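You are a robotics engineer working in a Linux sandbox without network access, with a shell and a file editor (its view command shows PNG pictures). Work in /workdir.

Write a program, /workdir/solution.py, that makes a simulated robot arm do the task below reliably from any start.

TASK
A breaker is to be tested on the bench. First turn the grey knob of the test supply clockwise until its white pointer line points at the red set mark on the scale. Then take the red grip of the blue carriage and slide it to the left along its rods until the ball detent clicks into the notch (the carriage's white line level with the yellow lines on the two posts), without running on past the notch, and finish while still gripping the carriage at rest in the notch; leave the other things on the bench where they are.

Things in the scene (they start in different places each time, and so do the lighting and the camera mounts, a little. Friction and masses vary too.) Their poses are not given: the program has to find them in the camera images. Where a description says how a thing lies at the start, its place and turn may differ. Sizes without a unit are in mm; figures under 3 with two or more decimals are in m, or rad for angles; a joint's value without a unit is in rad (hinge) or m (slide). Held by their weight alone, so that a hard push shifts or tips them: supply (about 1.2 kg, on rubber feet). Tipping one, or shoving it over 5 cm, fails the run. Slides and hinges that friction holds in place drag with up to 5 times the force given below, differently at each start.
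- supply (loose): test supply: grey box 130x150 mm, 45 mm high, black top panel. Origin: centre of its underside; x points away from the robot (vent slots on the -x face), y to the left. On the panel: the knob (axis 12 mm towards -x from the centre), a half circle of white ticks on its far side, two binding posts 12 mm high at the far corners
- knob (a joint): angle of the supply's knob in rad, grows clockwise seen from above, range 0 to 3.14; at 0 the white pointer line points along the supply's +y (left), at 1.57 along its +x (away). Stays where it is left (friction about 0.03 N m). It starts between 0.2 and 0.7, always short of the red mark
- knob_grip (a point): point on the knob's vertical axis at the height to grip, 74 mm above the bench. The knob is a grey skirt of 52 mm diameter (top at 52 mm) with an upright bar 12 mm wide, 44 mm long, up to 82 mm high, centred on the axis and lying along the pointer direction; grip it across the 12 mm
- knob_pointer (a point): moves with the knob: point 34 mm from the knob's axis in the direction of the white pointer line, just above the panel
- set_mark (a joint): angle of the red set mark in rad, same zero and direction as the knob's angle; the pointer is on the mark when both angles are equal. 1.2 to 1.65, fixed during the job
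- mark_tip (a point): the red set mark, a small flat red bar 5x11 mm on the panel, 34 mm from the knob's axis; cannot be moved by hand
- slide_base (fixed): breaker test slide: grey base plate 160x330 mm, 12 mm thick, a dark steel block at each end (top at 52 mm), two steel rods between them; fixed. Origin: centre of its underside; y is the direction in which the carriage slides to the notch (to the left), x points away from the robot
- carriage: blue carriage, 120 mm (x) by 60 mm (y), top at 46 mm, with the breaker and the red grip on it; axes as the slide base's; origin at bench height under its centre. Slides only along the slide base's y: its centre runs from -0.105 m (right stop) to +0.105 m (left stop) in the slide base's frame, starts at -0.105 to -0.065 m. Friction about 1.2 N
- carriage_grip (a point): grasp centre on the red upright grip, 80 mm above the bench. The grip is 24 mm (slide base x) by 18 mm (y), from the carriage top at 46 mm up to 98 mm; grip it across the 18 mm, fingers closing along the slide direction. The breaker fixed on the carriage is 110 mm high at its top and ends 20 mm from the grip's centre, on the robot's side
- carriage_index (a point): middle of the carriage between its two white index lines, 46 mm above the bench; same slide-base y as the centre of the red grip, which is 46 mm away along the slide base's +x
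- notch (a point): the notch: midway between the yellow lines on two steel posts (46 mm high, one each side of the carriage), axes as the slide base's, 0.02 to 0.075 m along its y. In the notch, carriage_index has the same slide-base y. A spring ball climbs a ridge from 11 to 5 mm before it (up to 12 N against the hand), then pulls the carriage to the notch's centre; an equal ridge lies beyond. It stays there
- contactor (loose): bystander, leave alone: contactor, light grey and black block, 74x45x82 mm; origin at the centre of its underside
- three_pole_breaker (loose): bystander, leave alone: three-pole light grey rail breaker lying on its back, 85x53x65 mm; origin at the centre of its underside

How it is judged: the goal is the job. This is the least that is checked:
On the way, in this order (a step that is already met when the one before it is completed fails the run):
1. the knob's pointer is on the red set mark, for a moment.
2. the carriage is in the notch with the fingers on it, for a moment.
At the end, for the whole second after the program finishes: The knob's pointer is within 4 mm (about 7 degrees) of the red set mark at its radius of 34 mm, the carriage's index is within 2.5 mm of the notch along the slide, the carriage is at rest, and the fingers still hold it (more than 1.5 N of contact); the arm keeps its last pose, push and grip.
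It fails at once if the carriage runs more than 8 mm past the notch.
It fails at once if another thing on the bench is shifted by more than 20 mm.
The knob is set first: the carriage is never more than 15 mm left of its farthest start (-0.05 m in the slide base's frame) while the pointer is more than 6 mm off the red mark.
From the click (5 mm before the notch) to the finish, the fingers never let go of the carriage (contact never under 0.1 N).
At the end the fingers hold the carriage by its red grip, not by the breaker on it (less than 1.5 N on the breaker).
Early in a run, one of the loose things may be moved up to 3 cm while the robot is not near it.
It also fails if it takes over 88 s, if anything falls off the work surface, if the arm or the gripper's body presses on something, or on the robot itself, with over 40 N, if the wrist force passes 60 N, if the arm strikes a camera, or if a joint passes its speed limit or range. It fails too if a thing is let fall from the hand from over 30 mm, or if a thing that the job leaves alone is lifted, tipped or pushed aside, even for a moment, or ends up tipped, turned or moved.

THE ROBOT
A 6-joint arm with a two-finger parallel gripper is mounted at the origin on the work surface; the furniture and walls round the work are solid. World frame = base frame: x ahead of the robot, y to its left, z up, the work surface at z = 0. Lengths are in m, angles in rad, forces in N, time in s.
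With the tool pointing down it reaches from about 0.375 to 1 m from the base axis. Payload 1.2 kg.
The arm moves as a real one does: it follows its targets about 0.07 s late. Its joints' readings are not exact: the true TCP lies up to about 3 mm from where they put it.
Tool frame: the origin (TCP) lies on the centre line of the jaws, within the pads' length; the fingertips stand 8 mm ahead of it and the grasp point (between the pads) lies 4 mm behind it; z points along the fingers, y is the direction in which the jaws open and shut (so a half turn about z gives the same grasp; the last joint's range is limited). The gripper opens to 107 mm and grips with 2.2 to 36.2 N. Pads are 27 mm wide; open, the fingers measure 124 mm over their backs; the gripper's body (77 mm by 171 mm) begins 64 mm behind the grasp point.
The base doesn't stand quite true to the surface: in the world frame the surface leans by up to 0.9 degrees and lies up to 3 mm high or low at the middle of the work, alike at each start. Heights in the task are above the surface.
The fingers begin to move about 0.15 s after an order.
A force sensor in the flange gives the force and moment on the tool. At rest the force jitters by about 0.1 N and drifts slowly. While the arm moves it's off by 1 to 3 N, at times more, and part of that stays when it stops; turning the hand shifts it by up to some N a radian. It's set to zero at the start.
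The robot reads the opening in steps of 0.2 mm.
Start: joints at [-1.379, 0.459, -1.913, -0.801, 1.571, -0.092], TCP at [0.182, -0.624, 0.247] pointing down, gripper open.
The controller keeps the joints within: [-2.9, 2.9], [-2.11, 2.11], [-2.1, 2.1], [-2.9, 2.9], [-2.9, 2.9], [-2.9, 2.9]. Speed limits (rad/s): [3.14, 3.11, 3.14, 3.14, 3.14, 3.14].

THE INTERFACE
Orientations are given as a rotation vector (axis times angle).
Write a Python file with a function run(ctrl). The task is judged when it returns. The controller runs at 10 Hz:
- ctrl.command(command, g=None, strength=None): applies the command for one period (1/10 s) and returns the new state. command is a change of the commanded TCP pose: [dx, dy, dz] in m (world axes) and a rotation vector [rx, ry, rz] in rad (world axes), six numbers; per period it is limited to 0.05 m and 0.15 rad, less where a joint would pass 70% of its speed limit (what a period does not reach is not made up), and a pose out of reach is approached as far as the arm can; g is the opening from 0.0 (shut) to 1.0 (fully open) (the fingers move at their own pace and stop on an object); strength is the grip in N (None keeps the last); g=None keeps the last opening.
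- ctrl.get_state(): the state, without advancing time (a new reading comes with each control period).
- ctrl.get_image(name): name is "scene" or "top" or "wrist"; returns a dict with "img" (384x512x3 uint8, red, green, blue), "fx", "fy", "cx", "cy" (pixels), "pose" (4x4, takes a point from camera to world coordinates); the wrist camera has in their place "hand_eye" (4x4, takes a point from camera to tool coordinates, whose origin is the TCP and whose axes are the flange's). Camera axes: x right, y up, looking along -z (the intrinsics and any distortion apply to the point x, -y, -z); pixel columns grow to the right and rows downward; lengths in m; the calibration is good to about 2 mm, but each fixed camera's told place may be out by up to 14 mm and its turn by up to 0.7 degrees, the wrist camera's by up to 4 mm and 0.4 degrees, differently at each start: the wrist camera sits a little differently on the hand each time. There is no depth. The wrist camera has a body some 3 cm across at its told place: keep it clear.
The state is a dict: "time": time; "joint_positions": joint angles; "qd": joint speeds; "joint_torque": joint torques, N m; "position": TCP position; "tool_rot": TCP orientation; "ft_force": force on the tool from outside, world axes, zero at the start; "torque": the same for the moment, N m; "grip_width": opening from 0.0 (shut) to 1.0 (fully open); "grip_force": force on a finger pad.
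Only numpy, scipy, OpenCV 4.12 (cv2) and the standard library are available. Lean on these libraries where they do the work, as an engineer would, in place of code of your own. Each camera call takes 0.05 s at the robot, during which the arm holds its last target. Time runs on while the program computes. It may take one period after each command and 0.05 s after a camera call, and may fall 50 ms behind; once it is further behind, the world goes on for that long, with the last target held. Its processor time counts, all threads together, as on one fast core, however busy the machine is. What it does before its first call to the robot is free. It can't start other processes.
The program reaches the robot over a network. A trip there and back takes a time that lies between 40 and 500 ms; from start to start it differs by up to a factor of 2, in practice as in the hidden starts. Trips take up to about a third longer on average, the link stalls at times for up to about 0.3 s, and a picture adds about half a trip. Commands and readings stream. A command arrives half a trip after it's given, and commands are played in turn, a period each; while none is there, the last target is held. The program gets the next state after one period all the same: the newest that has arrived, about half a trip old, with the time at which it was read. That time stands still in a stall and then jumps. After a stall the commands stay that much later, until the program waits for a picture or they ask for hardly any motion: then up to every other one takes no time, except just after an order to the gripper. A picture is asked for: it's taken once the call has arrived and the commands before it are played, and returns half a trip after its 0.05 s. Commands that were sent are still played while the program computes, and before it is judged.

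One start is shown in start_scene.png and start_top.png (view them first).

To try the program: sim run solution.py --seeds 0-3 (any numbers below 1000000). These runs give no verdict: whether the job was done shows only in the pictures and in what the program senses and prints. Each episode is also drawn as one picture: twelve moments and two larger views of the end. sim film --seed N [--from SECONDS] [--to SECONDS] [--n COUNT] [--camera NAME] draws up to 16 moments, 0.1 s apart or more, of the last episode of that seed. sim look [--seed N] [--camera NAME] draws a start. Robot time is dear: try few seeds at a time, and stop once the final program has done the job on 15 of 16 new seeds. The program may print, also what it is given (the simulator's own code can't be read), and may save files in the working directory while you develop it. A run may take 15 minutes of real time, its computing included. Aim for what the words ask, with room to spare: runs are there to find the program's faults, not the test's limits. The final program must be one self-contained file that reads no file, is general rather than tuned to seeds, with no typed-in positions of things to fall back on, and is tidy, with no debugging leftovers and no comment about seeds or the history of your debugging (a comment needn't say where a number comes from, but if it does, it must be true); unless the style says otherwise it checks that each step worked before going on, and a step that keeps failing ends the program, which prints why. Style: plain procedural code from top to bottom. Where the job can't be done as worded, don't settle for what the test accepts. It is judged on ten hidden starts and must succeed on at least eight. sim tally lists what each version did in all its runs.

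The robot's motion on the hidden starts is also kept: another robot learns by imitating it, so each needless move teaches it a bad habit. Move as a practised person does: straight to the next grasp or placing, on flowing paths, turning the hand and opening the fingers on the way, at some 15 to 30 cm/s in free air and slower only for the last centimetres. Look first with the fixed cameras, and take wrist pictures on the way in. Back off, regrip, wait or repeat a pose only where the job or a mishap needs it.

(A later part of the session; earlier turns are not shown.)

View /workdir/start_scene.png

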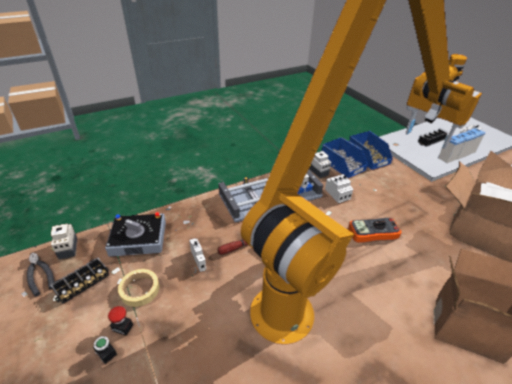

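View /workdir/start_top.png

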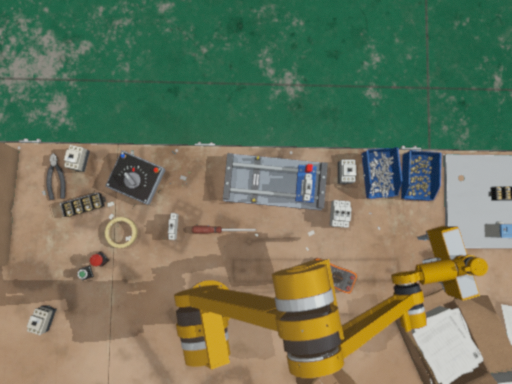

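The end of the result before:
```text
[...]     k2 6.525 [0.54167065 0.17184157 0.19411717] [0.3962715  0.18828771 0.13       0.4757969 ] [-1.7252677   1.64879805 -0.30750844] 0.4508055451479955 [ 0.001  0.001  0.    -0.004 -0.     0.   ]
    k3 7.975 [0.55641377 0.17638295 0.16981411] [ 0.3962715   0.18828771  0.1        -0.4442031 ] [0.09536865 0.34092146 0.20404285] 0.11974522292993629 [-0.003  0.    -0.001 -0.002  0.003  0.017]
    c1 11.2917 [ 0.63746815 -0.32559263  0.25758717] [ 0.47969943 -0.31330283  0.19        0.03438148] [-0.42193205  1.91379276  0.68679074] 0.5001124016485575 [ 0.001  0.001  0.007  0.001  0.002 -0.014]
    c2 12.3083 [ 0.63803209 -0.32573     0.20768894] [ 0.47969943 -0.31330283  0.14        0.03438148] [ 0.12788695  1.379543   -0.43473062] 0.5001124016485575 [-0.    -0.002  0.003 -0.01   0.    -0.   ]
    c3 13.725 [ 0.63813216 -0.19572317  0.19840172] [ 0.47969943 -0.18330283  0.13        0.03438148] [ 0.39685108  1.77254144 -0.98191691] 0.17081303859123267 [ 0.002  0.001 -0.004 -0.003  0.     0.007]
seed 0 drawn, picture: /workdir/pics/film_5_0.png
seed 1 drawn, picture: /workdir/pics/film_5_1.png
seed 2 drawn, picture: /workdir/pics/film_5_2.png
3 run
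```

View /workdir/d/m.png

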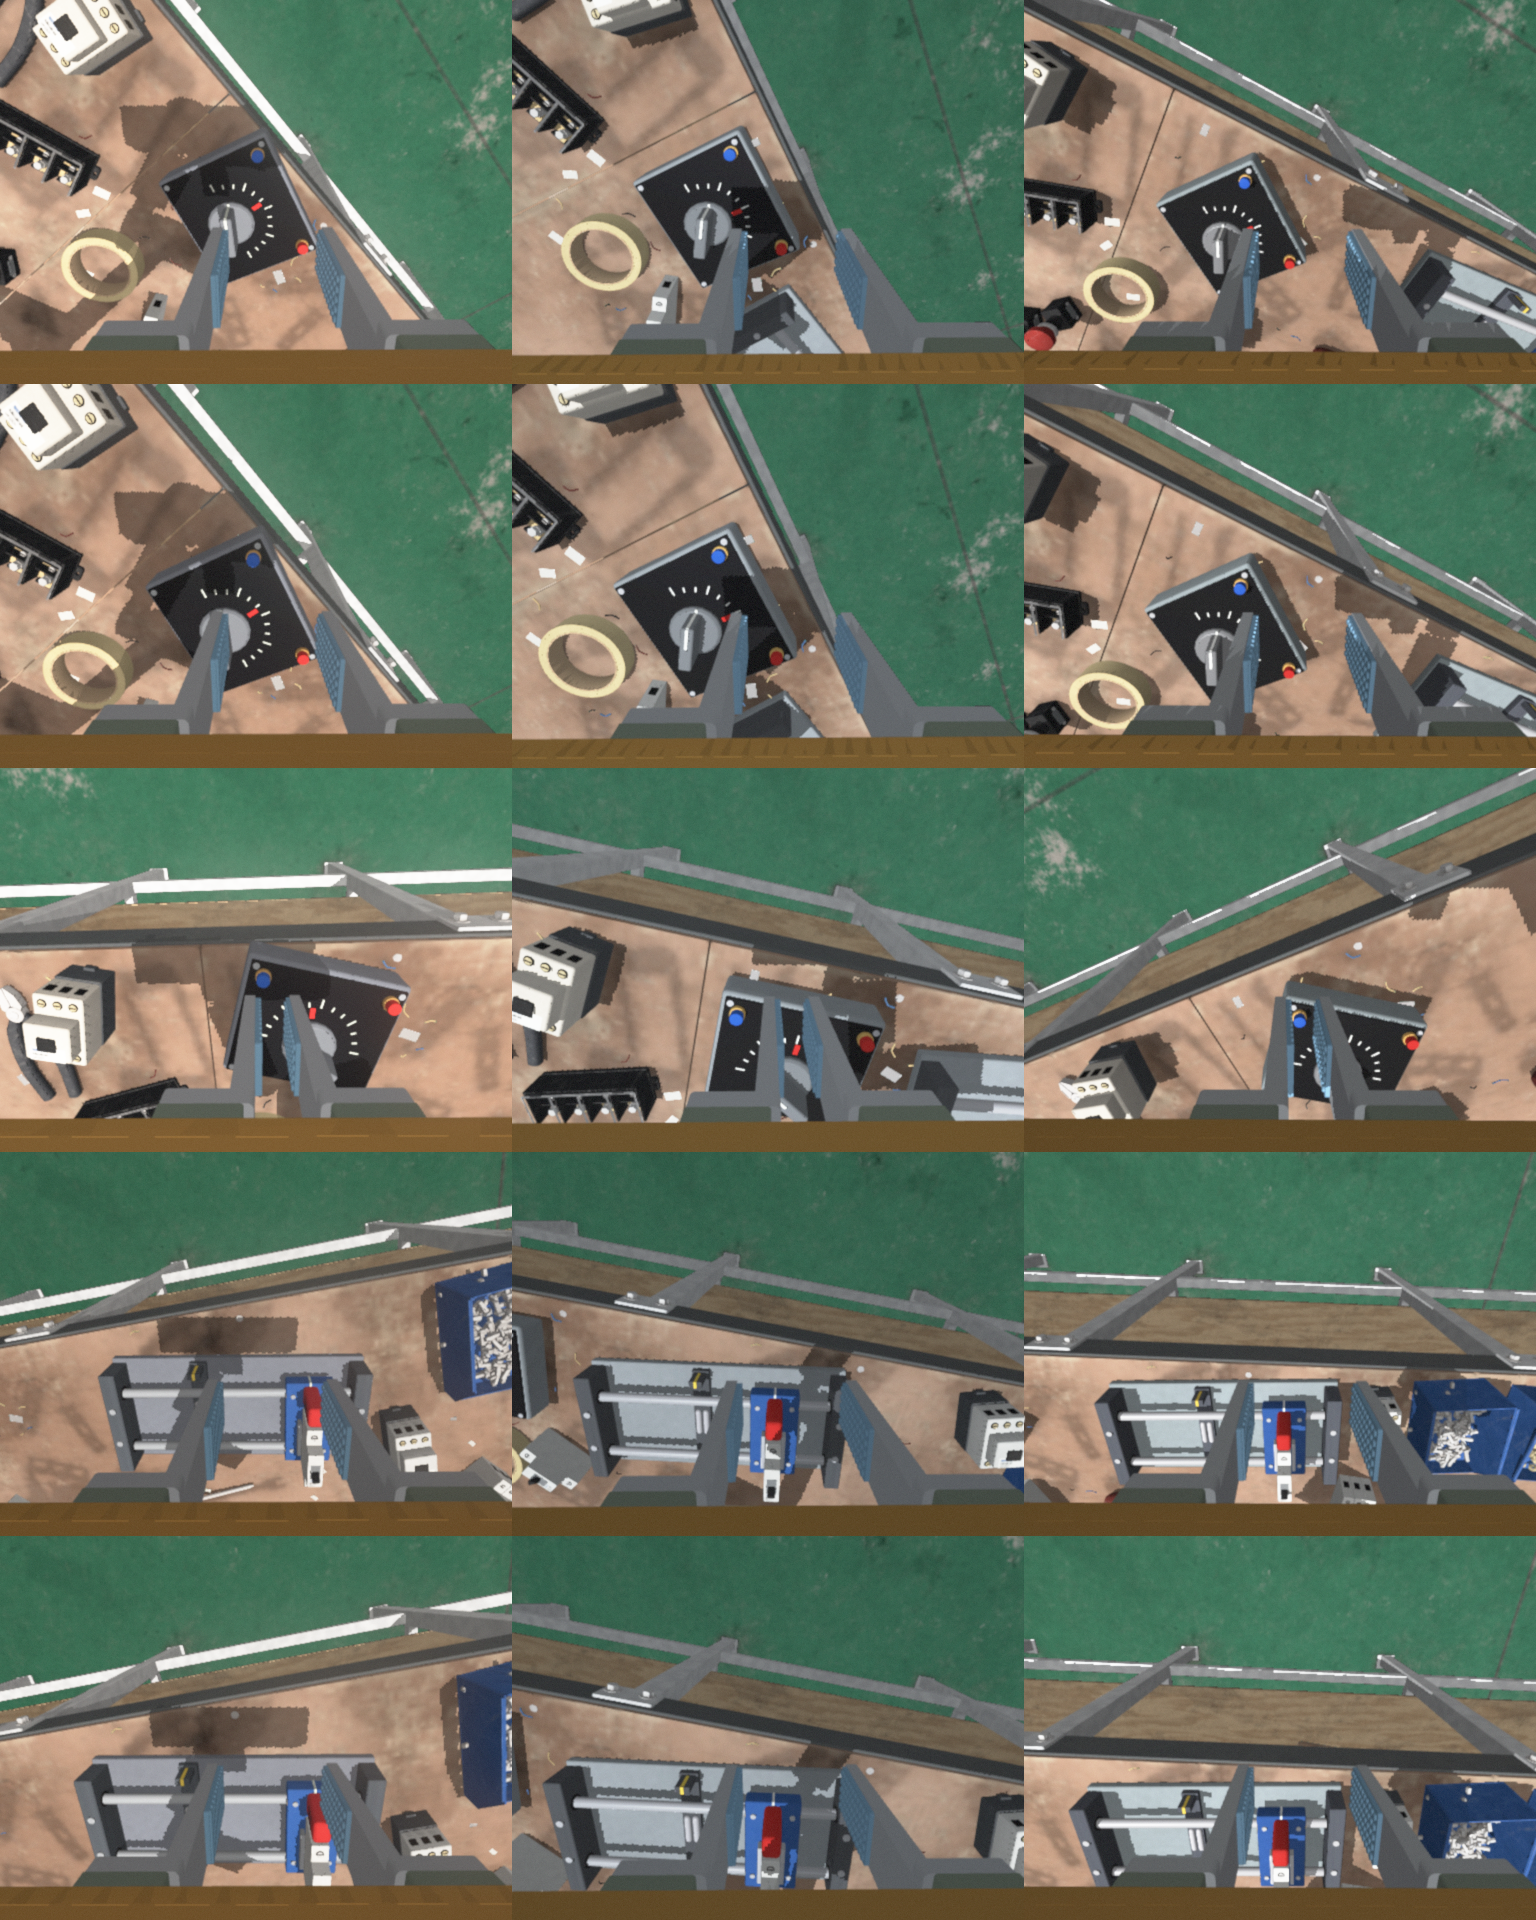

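```bash
cd /workdir; python3 -c "
import cv2,numpy as np,pickle,glob
from scipy.spatial.transform import Rotation as Rot
np.set_printoptions(precision=4,suppress=True,linewidth=200)
for f in sorted(glob.glob('d/w_*')):
    c=pickle.load(open(f,'rb'))
    for k in ['start','k1','k2','k3','c1','c2','c3']:
        s=c[k]['s'];print(k,s['joint_positions'],s['position'],Rot.from_rotvec(s['tool_rot']).as_matrix()[:,2])
"
```

View /workdir/pics/film_5_0.png

```text
start [-1.3794  0.4585 -1.9129 -0.8     1.5708 -0.0924] [ 0.182  -0.6239  0.2464] [-0.0001  0.0006 -1.    ]
k1 [ 0.3377  0.4027 -2.0982 -0.8509  1.5512 -0.5272] [0.516  0.2404 0.2153] [-0.0681 -0.0446 -0.9967]
k2 [ 0.3399  0.4844 -2.0982 -0.9238  1.5509 -0.525 ] [0.5256 0.245  0.1784] [-0.0762 -0.048  -0.9959]
k3 [ 0.3139  0.5466 -2.0982 -0.9981  1.63    0.3643] [0.5366 0.2502 0.1526] [-0.0903  0.0329 -0.9954]
c1 [-0.6222  0.4221 -1.9477 -0.6998  1.5553 -0.4288] [ 0.528  -0.3089  0.2408] [-0.0895  0.0452 -0.995 ]
c2 [-0.6214  0.5023 -1.9964 -0.8286  1.5553 -0.4289] [ 0.5282 -0.3085  0.1905] [-0.0896  0.0451 -0.995 ]
c3 [-0.4327  0.4602 -2.0981 -0.8812  1.5734 -0.241 ] [ 0.5426 -0.184   0.1867] [-0.0953  0.0469 -0.9943]
start [-1.3794  0.4585 -1.9129 -0.8     1.5708 -0.0924] [ 0.182  -0.6239  0.2464] [-0.0001  0.0006 -1.    ]
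k1 [ 0.3308  0.4251 -2.0982 -0.8872  1.5501 -0.7852] [0.5242 0.2388 0.2076] [-0.055  -0.0407 -0.9977]
k2 [ 0.3328  0.5073 -2.0982 -0.9611  1.5498 -0.7831] [0.5333 0.2431 0.1702] [-0.0627 -0.0439 -0.9971]
k3 [ 0.3107  0.5693 -2.0982 -1.0305  1.618   0.1103] [0.5424 0.2476 0.1436] [-0.0773  0.0248 -0.9967]
c1 [-0.3588  0.4111 -2.0091 -0.7645  1.5658 -0.5428] [ 0.5759 -0.1531  0.232 ] [-0.0812  0.0251 -0.9964]
c2 [-0.3586  0.4974 -2.0562 -0.8967  1.5657 -0.5428] [ 0.5758 -0.1529  0.1814] [-0.0824  0.0255 -0.9963]
c3 [-0.1477  0.4934 -2.0981 -0.938   1.5833 -0.3328] [ 0.5825 -0.0234  0.1752] [-0.0799  0.0245 -0.9965]
start [-1.3794  0.4585 -1.9129 -0.8     1.5708 -0.0924] [ 0.182  -0.6239  0.2464] [-0.0001  0.0005 -1.    ]
k1 [ 0.2059  0.3609 -2.0982 -0.7859  1.5527 -0.2687] [0.5306 0.1682 0.23  ] [-0.0963 -0.0386 -0.9946]
k2 [ 0.2084  0.4414 -2.0982 -0.8567  1.5523 -0.2662] [0.5417 0.1718 0.1941] [-0.1057 -0.0413 -0.9935]
k3 [ 0.1756  0.5036 -2.0983 -0.9378  1.6496  0.6146] [0.5564 0.1764 0.1698] [-0.1052  0.0613 -0.9926]
c1 [-0.5383  0.5609 -1.6281 -0.5065  1.5102 -0.5689] [ 0.6375 -0.3256  0.2576] [-0.1265  0.005  -0.992 ]
c2 [-0.538   0.6218 -1.6767 -0.617   1.5101 -0.5694] [ 0.638  -0.3257  0.2077] [-0.1258  0.0044 -0.9921]
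c3 [-0.3743  0.566  -1.822  -0.6992  1.5286 -0.4066] [ 0.6381 -0.1957  0.1984] [-0.1248  0.0038 -0.9922]
```

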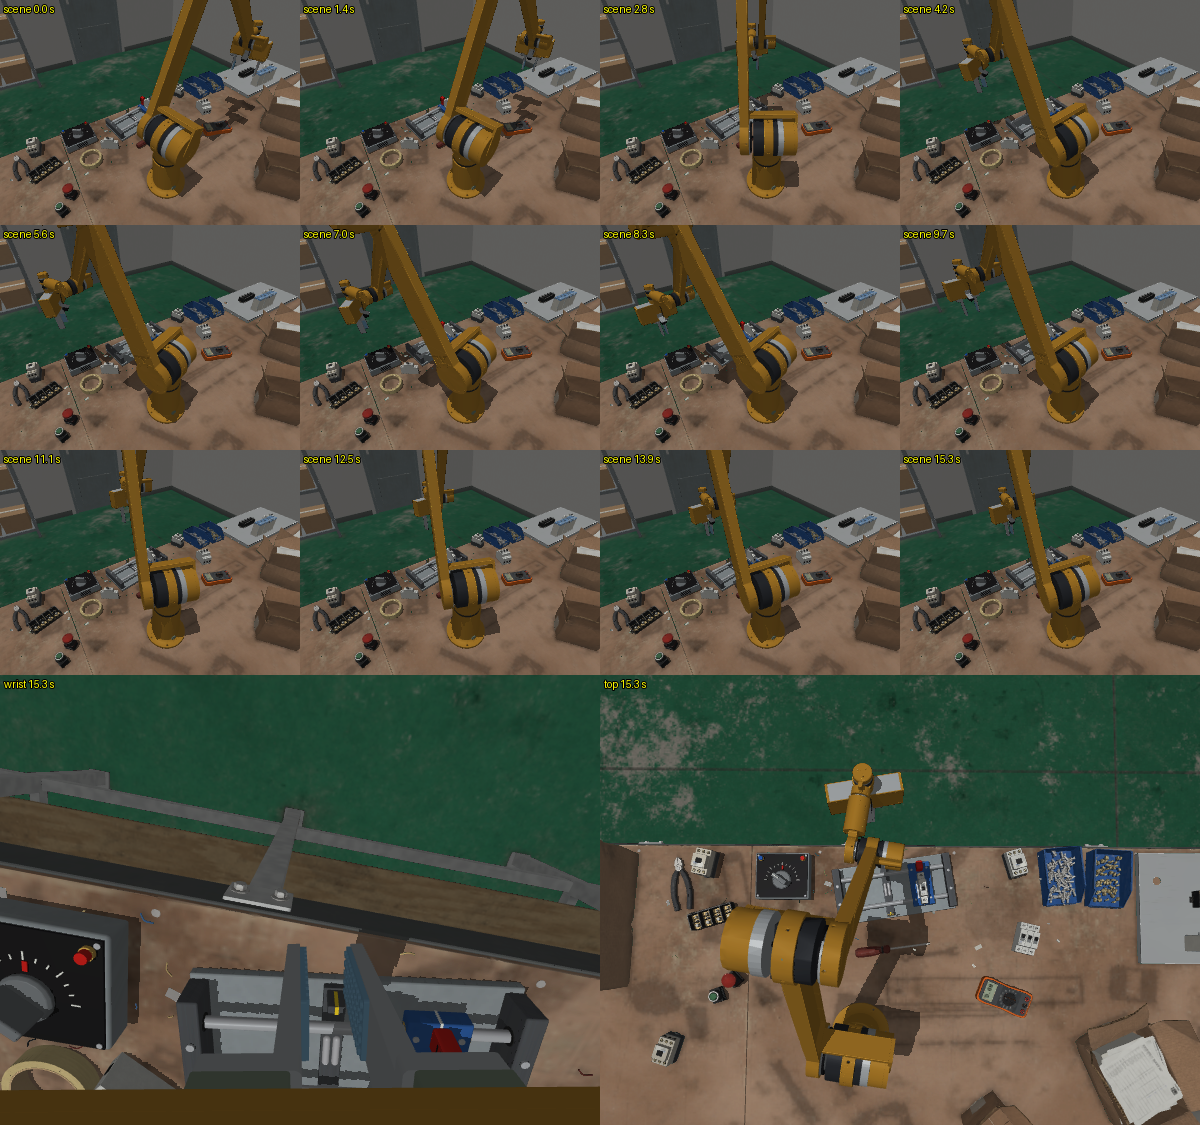

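```bash
cd /workdir; cat > kin.py <<'E'
import cv2,numpy as np,pickle,glob,itertools
from scipy.spatial.transform import Rotation as Rot
np.set_printoptions(precision=4,suppress=True,linewidth=200)
S=[]
for f in sorted(glob.glob('d/w_*')):
    c=pickle.load(open(f,'rb'))
    S+=[c[k]['s'] for k in ['start','k1','k2','k3','c1','c2','c3']]
Q=np.array([s['joint_positions'] for s in S]);P=np.array([s['position'] for s in S]);R=Rot.from_rotvec([s['tool_rot'] for s in S])
E=np.eye(3); ax=[s*e for e in E for s in (1,-1)]
res=[]
for a in itertools.product(range(6),repeat=5):
    if a[0]//2!=1 or a[1]//2!=1: continue
    A=[E[2]]+[ax[i] for i in a]
    r=Rot.identity(len(Q))
    for j in range(6): r=r*Rot.from_rotvec(Q[:,j:j+1]*A[j])
    o=r.inv()*R; e=(o*o[0].inv()).magnitude().max(); res.append((e,a,o[0].as_matrix()))
res.sort(key=lambda x:x[0])
for e,a,o in res[:4]: print(e,[ax[i] for i in a],o)
A=[E[2]]+[ax[i] for i in res[0][1]]
r=Rot.identity(len(Q)); M=[r.as_matrix()]
for j in range(6): r=r*Rot.from_rotvec(Q[:,j:j+1]*A[j]); M.append(r.as_matrix())
M=np.concatenate(M,2).reshape(-1,21)
x,_,rk,sv=np.linalg.lstsq(M,P.ravel(),rcond=1e-6); print(x.reshape(7,3),rk,sv,abs(M@x-P.ravel()).max())
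E
python3 kin.py
```

```text
1.2486924693357873e-15 [array([0., 1., 0.]), array([-0., -1., -0.]), array([0., 1., 0.]), array([0., 0., 1.]), array([-0., -1., -0.])] [[ 0. -1. -0.]
 [ 0.  0. -1.]
 [ 1.  0.  0.]]
0.11145835318263773 [array([0., 1., 0.]), array([-0., -1., -0.]), array([0., 1., 0.]), array([-1., -0., -0.]), array([1., 0., 0.])] [[-0.  0.  1.]
 [-1.  0. -0.]
 [-0. -1.  0.]]
0.11145856401793922 [array([0., 1., 0.]), array([-0., -1., -0.]), array([0., 1., 0.]), array([1., 0., 0.]), array([1., 0., 0.])] [[-0.  0.  1.]
 [ 1.  0.  0.]
 [-0.  1. -0.]]
0.11145944514819542 [array([0., 1., 0.]), array([-0., -1., -0.]), array([0., 1., 0.]), array([0., 1., 0.]), array([0., 0., 1.])] [[-1. -0. -0.]
 [ 0. -1.  0.]
 [-0.  0.  1.]]
[[ 0.     -0.      0.1318]
 [ 0.      0.015   0.1318]
 [-0.      0.015   0.5184]
 [-0.      0.015   0.3791]
 [ 0.      0.015   0.0769]
 [-0.     -0.1049  0.0769]
 [-0.     -0.1049  0.    ]] 15 [12.1087 11.8162 11.8021  2.3502  2.3353  1.4045  1.3926  0.5157  0.3854  0.2471  0.2428  0.1308  0.1226  0.0861  0.0602  0.      0.      0.      0.      0.      0.    ] 9.992007221626409e-16
```

```bash
cd /workdir; cat > cap3.py <<'E'
import numpy as np, pickle, time, cv2
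from scipy.spatial.transform import Rotation as Rot, Slerp
E
sed -n '/^def back/,/^def R(/p' cap2.py >> cap3.py
cat >> cap3.py <<'E'
SIDE,TOOL=0.060,0.2098
R0=Rot.from_matrix([[0,-1,0],[0,0,-1],[1,0,0]])
def base_angle(p,q5):
    return np.arctan2(p[...,1],p[...,0])-np.arcsin((SIDE-TOOL*np.cos(q5))/np.hypot(p[...,0],p[...,1]))
def swing(p0,q,goal,yaw):
    s=np.linspace(0,1,201)
    cyl=lambda p:np.array([np.hypot(p[0],p[1]),np.arctan2(p[1],p[0]),p[2]])
    c=cyl(p0)+s[:,None]*(cyl(goal)-cyl(p0))
    P=np.c_[c[:,0]*np.cos(c[:,1]),c[:,0]*np.sin(c[:,1]),c[:,2]+0.06*np.sin(np.pi*s)]
    q6=(base_angle(goal,-np.pi/2)+np.pi-yaw+np.pi)%(2*np.pi)-np.pi
    a=np.array([q[1]-q[2]+q[3],q[4],q[5]]);b=np.array([1.5*np.pi,-np.pi/2,q6])
    w=a+s[:,None]*(b-a)
    q1=base_angle(P,w[:,1])
    return P,Rot.from_euler('ZY',0,) if 0 else Rot.from_euler('ZYZ',np.c_[q1,w[:,:2]])*Rot.from_euler('y',-w[:,2:3])*R0,np.c_[q1,w]
def timed(P,Rs,speed,ramp=.6):
    cost=np.maximum(np.linalg.norm(np.diff(P,axis=0),axis=1)/speed,(Rs[1:]*Rs[:-1].inv()).magnitude()/1.35)
    tau=np.r_[0,np.cumsum(cost+1e-9)]
    n=int(np.ceil((tau[-1]+ramp)/.1)); t=(np.arange(n)+.5)*.1
    w=np.sin(np.pi/2*np.clip(np.minimum(t,n*.1-t)/ramp,0,1))**2
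    u=np.minimum(np.cumsum(w)/w.sum()*tau[-1],tau[-1])
    return np.array([np.interp(u,tau,P[:,i]) for i in range(3)]).T,Slerp(tau,Rs)(u)
def run(ctrl):
    s=ctrl.get_state(); out={'log':[]}
    out['top']=ctrl.get_image('top')
    H={'p':s['position'].copy(),'R':Rot.from_rotvec(s['tool_rot'])}
    def pic(n):
        w=ctrl.get_image('wrist'); w['s']=s=ctrl.get_state(); out[n]=w
        print(n,s['time'],(s['position']-H['p']).round(4),(Rot.from_rotvec(s['tool_rot'])*H['R'].inv()).as_rotvec().round(4),s['joint_positions'].round(2),s['ft_force'].round(1),s['qd'].round(3))
    def follow(P,Rs,speed,g):
        for p,r in zip(*timed(P,Rs,speed)):
            s=ctrl.command(np.r_[p-H['p'],(r*H['R'].inv()).as_rotvec()],g=g); H['p'],H['R']=p,r
            out['log'].append((s,p,r.as_rotvec()))
    def move(p,yaw,g):
        u=np.linspace(0,1,20)
        follow(H['p']+u[:,None]*(np.array(p)-H['p']),Slerp([0,1],Rot.concatenate([H['R'],R(yaw)]))(u),.25,g)
    pic('start')
    knob,ys,grip,yc=coarse(out['top']); print(knob,ys,grip,yc)
    P,Rs,_=swing(H['p'],s['joint_positions'],np.r_[knob,.18],ys+1.12+np.pi)
    follow(P,Rs,.29,1); pic('k1')
    s=ctrl.get_state()
    if s['joint_positions'][4]<-1.4:
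        H={'p':s['position'].copy(),'R':Rot.from_rotvec(s['tool_rot'])}
        move([*knob,.14],ys+1.12+np.pi,.5); pic('k2')
        move([*knob,.11],ys+.2+np.pi,.12); pic('k3')
        move([*knob,.18],ys+.2+np.pi,1)
        move([grip[0],grip[1]+.05,.18],yc+np.pi,1); pic('c1')
        move([*grip,.14],yc+np.pi,.5); pic('c2')
        move([grip[0],grip[1]+.13,.13],yc+np.pi,.17); pic('c3')
    pickle.dump(out,open('d/x_%d.pkl'%(time.time()*1000),'wb'))
if __name__=='__main__':
    np.set_printoptions(precision=3,suppress=True,linewidth=200)
    q=np.array([-1.3794,0.4585,-1.9129,-0.8,1.5708,-0.0924])
    for goal,yaw in [([.4,.19,.18],.5),([.43,.27,.18],1.7)]:
        P,Rs,W=swing(np.array([.182,-.6239,.2464]),q,np.array(goal),yaw+np.pi)
        print((Rs[-1]*R(yaw+np.pi).inv()).magnitude(),Rs[0].as_rotvec(),len(timed(P,Rs,.29)[0]),np.linalg.norm(np.diff(P,axis=0),axis=1).sum())
        for p,w in list(zip(P,W))[::20]:
            l=Rot.from_euler('z',-w[0]).apply(p)-Rot.from_euler('y',w[1]).apply([TOOL*np.sin(w[2]),-TOOL*np.cos(w[2]),.1538])-[0,0,.2636]
            d=np.hypot(l[0],l[2]);q3=-np.arccos((d*d-.5184**2-.3791**2)/2/.5184/.3791)
            q2=np.arctan2(l[0],l[2])-np.arctan2(.3791*np.sin(-q3),.5184+.3791*np.cos(q3))
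            print(p,np.array([w[0],q2,q3,w[1]-q2+q3,w[2],w[3]]))
E
python3 cap3.py
```

```text
1.1285762213781656e-16 [-2.513  1.885  0.001] 47 0.9805164461469779
[ 0.182 -0.624  0.246] [-1.379  0.459 -1.913 -0.8    1.571 -0.092]
[ 0.278 -0.565  0.258] [-1.106  0.484 -1.729 -0.327  1.257 -0.102]
[ 0.358 -0.492  0.268] [-0.837  0.54  -1.625  0.035  0.942 -0.112]
[ 0.423 -0.408  0.275] [-0.58   0.577 -1.633  0.304  0.628 -0.122]
[ 0.47  -0.318  0.277] [-0.346  0.578 -1.73   0.52   0.314 -0.132]
[ 0.498 -0.224  0.273] [-0.144  0.546 -1.853  0.742  0.    -0.142]
[ 0.509 -0.129  0.264] [ 0.02   0.498 -1.94   1.018 -0.314 -0.152]
[ 0.504 -0.038  0.248] [ 0.143  0.461 -1.95   1.359 -0.628 -0.162]
[0.482 0.047 0.229] [ 0.228  0.475 -1.882  1.727 -0.942 -0.172]
[0.447 0.124 0.205] [ 0.281  0.556 -1.776  2.067 -1.257 -0.182]
[0.4  0.19 0.18] [ 0.308  0.69  -1.687  2.336 -1.571 -0.192]
4.984183477421227e-16 [-2.513  1.885  0.001] 53 1.0897098200042707
[ 0.182 -0.624  0.246] [-1.379  0.459 -1.913 -0.8    1.571 -0.092]
[ 0.287 -0.567  0.258] [-1.095  0.494 -1.711 -0.319  1.257 -0.209]
[ 0.378 -0.493  0.268] [-0.815  0.561 -1.586  0.053  0.942 -0.325]
[ 0.451 -0.406  0.275] [-0.551  0.608 -1.573  0.333  0.628 -0.442]
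[ 0.506 -0.309  0.277] [-0.31   0.617 -1.651  0.56   0.314 -0.559]
[ 0.541 -0.206  0.273] [-0.101  0.593 -1.758  0.791  0.    -0.675]
[ 0.556 -0.1    0.264] [ 0.071  0.552 -1.83   1.074 -0.314 -0.792]
[0.55  0.004 0.248] [ 0.207  0.526 -1.824  1.42  -0.628 -0.908]
[0.526 0.102 0.229] [ 0.31   0.551 -1.737  1.797 -0.942 -1.025]
[0.486 0.192 0.205] [ 0.385  0.642 -1.603  2.154 -1.257 -1.141]
[0.43 0.27 0.18] [ 0.442  0.783 -1.478  2.452 -1.571 -1.258]
```

```bash
cd /workdir; sim run cap3.py --seeds 0-0; python3 -c "
import cv2,numpy as np,pickle,glob
np.set_printoptions(precision=3,suppress=True,linewidth=200)
c=pickle.load(open(sorted(glob.glob('d/x_*'))[-1],'rb'))
for s,p,r in c['log'][:56]: print(round(s['time'],2),s['joint_positions'],s['position'],p,s['ft_force'].round(1))
I=[c[k]['img'][:,:,::-1] for k in ['k1','k2','k3','c1','c2','c3']]
cv2.imwrite('d/m.png',np.vstack([np.hstack(I[:3]),np.hstack(I[3:])]))
"
```

View /workdir/d/m.png

```text
seed 0: ran (15.73 s)
  peaks (forces smoothed over 0.04 s; joint_speed as a share of its limit): {'wrist_N': 0.98, 'joint_speed': 0.42}
  printed:
    start 0.4667 [ 0. -0.  0.] [-0. -0. -0.] [-1.38  0.46 -1.91 -0.8   1.57 -0.09] [-0.2 -0.1  0.2] [ 0.     0.001 -0.001  0.    -0.    -0.   ]
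    [0.42927614 0.23975116] -0.0030401680939119292 [ 0.46449559 -0.15981303] 0.18445195343151666
    k1 5.7583 [0.0001 0.     0.0004] [-0.0002 -0.0007  0.0002] [ 0.39  0.76 -1.53  2.42 -1.57 -0.73] [ 4.2 -2.8 -0.6] [-0.    -0.001  0.001  0.001 -0.002 -0.001]
    k2 6.8417 [-0.0001 -0.0002 -0.0007] [-0.0006  0.0018 -0.0002] [ 0.39  0.81 -1.55  2.35 -1.57 -0.73] [ 3.5 -1.6 -0.5] [-0.    -0.002 -0.    -0.004 -0.001 -0.001]
    k3 8.425 [ 0.     -0.0001  0.0001] [ 0.0009  0.0001 -0.0001] [ 0.39  0.85 -1.56  2.29 -1.57  0.19] [ 4.6 -8.8  0.4] [-0.     0.003 -0.001 -0.003 -0.001  0.003]
    c1 11.7083 [-0.0002 -0.0001 -0.0001] [ 0.0007  0.0006 -0.0002] [-0.36  0.74 -1.58  2.4  -1.57 -0.54] [ 5.1 -7.9 -0. ] [ 0.003 -0.     0.001 -0.001  0.    -0.001]
    c2 12.875 [-0.0002 -0.0003 -0.0005] [ 0.0008  0.0014 -0.0005] [-0.45  0.81 -1.55  2.35 -1.57 -0.64] [ 5.2 -7.6 -0.1] [ 0.001  0.     0.001  0.     0.    -0.001]
    c3 14.35 [ 0.0001 -0.0002  0.    ] [ 0.0005  0.0001 -0.0003] [-0.19  0.79 -1.64  2.28 -1.57 -0.38] [ 4.7 -8.8  0. ] [-0.001 -0.001  0.     0.004  0.001  0.001]
seed 0 drawn, picture: /workdir/pics/film_6_0.png
1 run
0.55 [-1.379  0.458 -1.913 -0.8    1.571 -0.092] [ 0.182 -0.624  0.246] [ 0.182 -0.624  0.246] [-0.1 -0.4 -0.1]
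0.67 [-1.379  0.459 -1.913 -0.8    1.571 -0.092] [ 0.182 -0.624  0.246] [ 0.186 -0.622  0.247] [-0.2  0.1  0. ]
0.76 [-1.379  0.459 -1.912 -0.799  1.57  -0.092] [ 0.182 -0.624  0.247] [ 0.195 -0.618  0.248] [-0.6 -0.1  0. ]
0.87 [-1.372  0.458 -1.906 -0.783  1.561 -0.094] [ 0.185 -0.623  0.247] [ 0.211 -0.61   0.25 ] [ 0.1 -0.4 -0.5]
0.96 [-1.358  0.458 -1.896 -0.756  1.544 -0.098] [ 0.19  -0.62   0.247] [ 0.231 -0.6    0.252] [-1.8 -0.2 -0.6]
1.05 [-1.33   0.458 -1.874 -0.702  1.511 -0.104] [ 0.2   -0.615  0.249] [ 0.253 -0.587  0.255] [-1.5  0.1 -0.5]
1.18 [-1.269  0.461 -1.829 -0.595  1.444 -0.118] [ 0.223 -0.604  0.253] [ 0.275 -0.573  0.257] [-1.4 -0.8  0.3]
1.26 [-1.22   0.467 -1.793 -0.511  1.389 -0.129] [ 0.241 -0.594  0.255] [ 0.295 -0.559  0.26 ] [-2.4  0.2  0.9]
1.36 [-1.157  0.477 -1.751 -0.411  1.321 -0.143] [ 0.264 -0.581  0.258] [ 0.315 -0.544  0.262] [-2.8  2.3 -0.3]
1.45 [-1.101  0.488 -1.716 -0.324  1.258 -0.156] [ 0.283 -0.568  0.26 ] [ 0.333 -0.529  0.264] [-3.1 -1.6  0.8]
1.55 [-1.041  0.502 -1.681 -0.235  1.19  -0.17 ] [ 0.304 -0.553  0.262] [ 0.351 -0.514  0.266] [-3.6  0.6  1.5]
1.66 [-0.977  0.517 -1.65  -0.146  1.118 -0.185] [ 0.324 -0.537  0.265] [ 0.368 -0.497  0.268] [-3.9 -0.1  2.3]
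1.77 [-0.914  0.533 -1.623 -0.063  1.046 -0.199] [ 0.344 -0.52   0.267] [ 0.384 -0.481  0.27 ] [-4.8  0.7  1.1]
1.87 [-0.858  0.546 -1.605  0.007  0.981 -0.212] [ 0.361 -0.504  0.269] [ 0.399 -0.464  0.271] [-4.5 -1.   2.3]
1.97 [-0.802  0.558 -1.591  0.073  0.916 -0.226] [ 0.378 -0.488  0.27 ] [ 0.414 -0.447  0.273] [-4.  -2.3  2.9]
2.05 [-0.757  0.568 -1.583  0.125  0.863 -0.237] [ 0.391 -0.474  0.272] [ 0.428 -0.429  0.274] [-3.7 -2.3  3.7]
2.16 [-0.699  0.579 -1.579  0.188  0.793 -0.251] [ 0.407 -0.456  0.273] [ 0.441 -0.411  0.275] [-6.1 -2.2  3.2]
2.27 [-0.642  0.588 -1.578  0.247  0.724 -0.265] [ 0.422 -0.437  0.275] [ 0.453 -0.393  0.276] [-6.4 -2.6  5.3]
2.36 [-0.595  0.595 -1.583  0.295  0.666 -0.277] [ 0.435 -0.421  0.276] [ 0.464 -0.374  0.276] [-6.7 -3.   4. ]
2.46 [-0.544  0.6   -1.591  0.344  0.602 -0.29 ] [ 0.447 -0.403  0.277] [ 0.475 -0.355  0.277] [-5.8 -3.9  4.3]
2.54 [-0.502  0.603 -1.602  0.383  0.549 -0.301] [ 0.457 -0.387  0.277] [ 0.485 -0.336  0.277] [-7.4 -4.6  5.4]
2.66 [-0.446  0.606 -1.62   0.437  0.475 -0.316] [ 0.47  -0.365  0.278] [ 0.494 -0.316  0.277] [-5.6 -4.9  5.7]
2.77 [-0.394  0.607 -1.64   0.485  0.406 -0.33 ] [ 0.482 -0.344  0.278] [ 0.503 -0.296  0.277] [-4.  -3.5  4.7]
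2.87 [-0.348  0.607 -1.66   0.529  0.342 -0.344] [ 0.491 -0.324  0.278] [ 0.511 -0.275  0.276] [-4.7 -7.1  6.7]
2.95 [-0.31   0.605 -1.679  0.566  0.288 -0.355] [ 0.499 -0.308  0.277] [ 0.518 -0.255  0.275] [-3.8 -6.1  7.5]
3.07 [-0.258  0.601 -1.706  0.618  0.213 -0.371] [ 0.508 -0.284  0.277] [ 0.524 -0.234  0.274] [-3.6 -6.2  7.1]
3.17 [-0.211  0.595 -1.732  0.666  0.142 -0.387] [ 0.516 -0.262  0.276] [ 0.529 -0.212  0.273] [-4.  -7.1  6.5]
3.25 [-0.18   0.59  -1.751  0.699  0.093 -0.4  ] [ 0.521 -0.246  0.275] [ 0.534 -0.191  0.271] [-2.6 -7.6  7.8]
3.37 [-0.132  0.585 -1.766  0.795  0.015 -0.386] [ 0.527 -0.221  0.275] [ 0.537 -0.169  0.269] [-2.4 -9.   7.1]
3.47 [-0.093  0.581 -1.785  0.846 -0.052 -0.402] [ 0.534 -0.2    0.272] [ 0.54  -0.147  0.267] [-1.7 -6.8  7. ]
3.56 [-0.058  0.568 -1.812  0.881 -0.114 -0.428] [ 0.536 -0.18   0.27 ] [ 0.542 -0.124  0.265] [-0.3 -9.5  6.5]
3.67 [-0.018  0.556 -1.831  0.943 -0.188 -0.446] [ 0.54  -0.156  0.269] [ 0.543 -0.101  0.262] [-1.1 -7.3  7.1]
3.77 [ 0.017  0.547 -1.846  1.007 -0.257 -0.461] [ 0.543 -0.134  0.266] [ 0.544 -0.079  0.259] [ 0.6 -8.5  7.6]
3.87 [ 0.051  0.537 -1.856  1.075 -0.327 -0.476] [ 0.544 -0.111  0.264] [ 0.543 -0.056  0.255] [ 1.6 -6.7  5.8]
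3.97 [ 0.084  0.528 -1.863  1.149 -0.399 -0.491] [ 0.545 -0.088  0.261] [ 0.541 -0.032  0.251] [ 1.3 -7.1  5.5]
4.06 [ 0.112  0.521 -1.865  1.22  -0.465 -0.504] [ 0.544 -0.067  0.258] [ 0.538 -0.009  0.247] [ 2.2 -7.   7.8]
4.17 [ 0.144  0.514 -1.863  1.309 -0.544 -0.521] [ 0.542 -0.042  0.253] [0.534 0.014 0.243] [ 2.  -8.1  5.5]
4.26 [ 0.17   0.51  -1.857  1.387 -0.613 -0.535] [ 0.54  -0.021  0.25 ] [0.529 0.038 0.238] [ 3.8 -7.7  6. ]
4.36 [ 0.196  0.509 -1.844  1.476 -0.689 -0.55 ] [0.537 0.003 0.245] [0.523 0.061 0.233] [ 3.2 -6.   3.9]
4.47 [ 0.223  0.51  -1.826  1.576 -0.772 -0.567] [0.532 0.028 0.241] [0.515 0.085 0.227] [ 3.8 -4.4  3.9]
4.58 [ 0.249  0.517 -1.801  1.678 -0.857 -0.585] [0.525 0.054 0.236] [0.507 0.108 0.221] [ 4.1 -4.7  3. ]
4.66 [ 0.267  0.526 -1.779  1.757 -0.924 -0.598] [0.52  0.073 0.231] [0.497 0.131 0.215] [ 4.8 -5.5  3.3]
4.77 [ 0.289  0.543 -1.747  1.861 -1.012 -0.616] [0.511 0.098 0.225] [0.486 0.154 0.208] [ 2.8 -6.   3.6]
4.87 [ 0.308  0.564 -1.714  1.956 -1.095 -0.633] [0.502 0.121 0.219] [0.474 0.176 0.202] [ 4.7 -4.9  2.8]
4.97 [ 0.325  0.59  -1.679  2.049 -1.179 -0.65 ] [0.491 0.144 0.213] [0.46  0.197 0.195] [ 4.9 -4.1  2.9]
5.07 [ 0.341  0.62  -1.643  2.14  -1.265 -0.668] [0.479 0.167 0.206] [0.448 0.216 0.189] [ 4.6 -4.4 -0.2]
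5.13 [ 0.351  0.643 -1.619  2.199 -1.323 -0.679] [0.471 0.182 0.201] [0.438 0.229 0.184] [ 2.6 -3.8 -0.5]
5.27 [ 0.368  0.691 -1.576  2.303 -1.432 -0.702] [0.454 0.208 0.192] [0.432 0.236 0.181] [ 5.3 -4.2  0.5]
5.37 [ 0.378  0.723 -1.554  2.361 -1.497 -0.715] [0.443 0.224 0.186] [0.43  0.239 0.18 ] [ 3.8 -2.4  0.6]
5.47 [ 0.384  0.746 -1.539  2.4   -1.543 -0.724] [0.434 0.234 0.182] [0.429 0.24  0.18 ] [ 3.8 -2.1 -0.2]
5.86 [ 0.387  0.758 -1.531  2.422 -1.57  -0.73 ] [0.429 0.24  0.18 ] [0.429 0.24  0.18 ] [ 4.2 -2.4 -0.5]
5.94 [ 0.387  0.758 -1.531  2.422 -1.57  -0.73 ] [0.429 0.24  0.18 ] [0.429 0.24  0.178] [ 4.1 -2.6 -0.8]
6.05 [ 0.387  0.758 -1.531  2.422 -1.57  -0.73 ] [0.429 0.24  0.18 ] [0.429 0.24  0.171] [ 4.  -2.9 -0.4]
6.15 [ 0.387  0.76  -1.532  2.419 -1.57  -0.73 ] [0.43  0.24  0.179] [0.429 0.24  0.16 ] [ 4.4 -2.4  0.1]
6.26 [ 0.387  0.768 -1.536  2.407 -1.571 -0.73 ] [0.43  0.24  0.173] [0.429 0.24  0.149] [ 3.3 -2.8 -0.4]
6.36 [ 0.387  0.78  -1.541  2.39  -1.571 -0.73 ] [0.429 0.24  0.163] [0.429 0.24  0.143] [ 4.1 -2.8  0.1]
```

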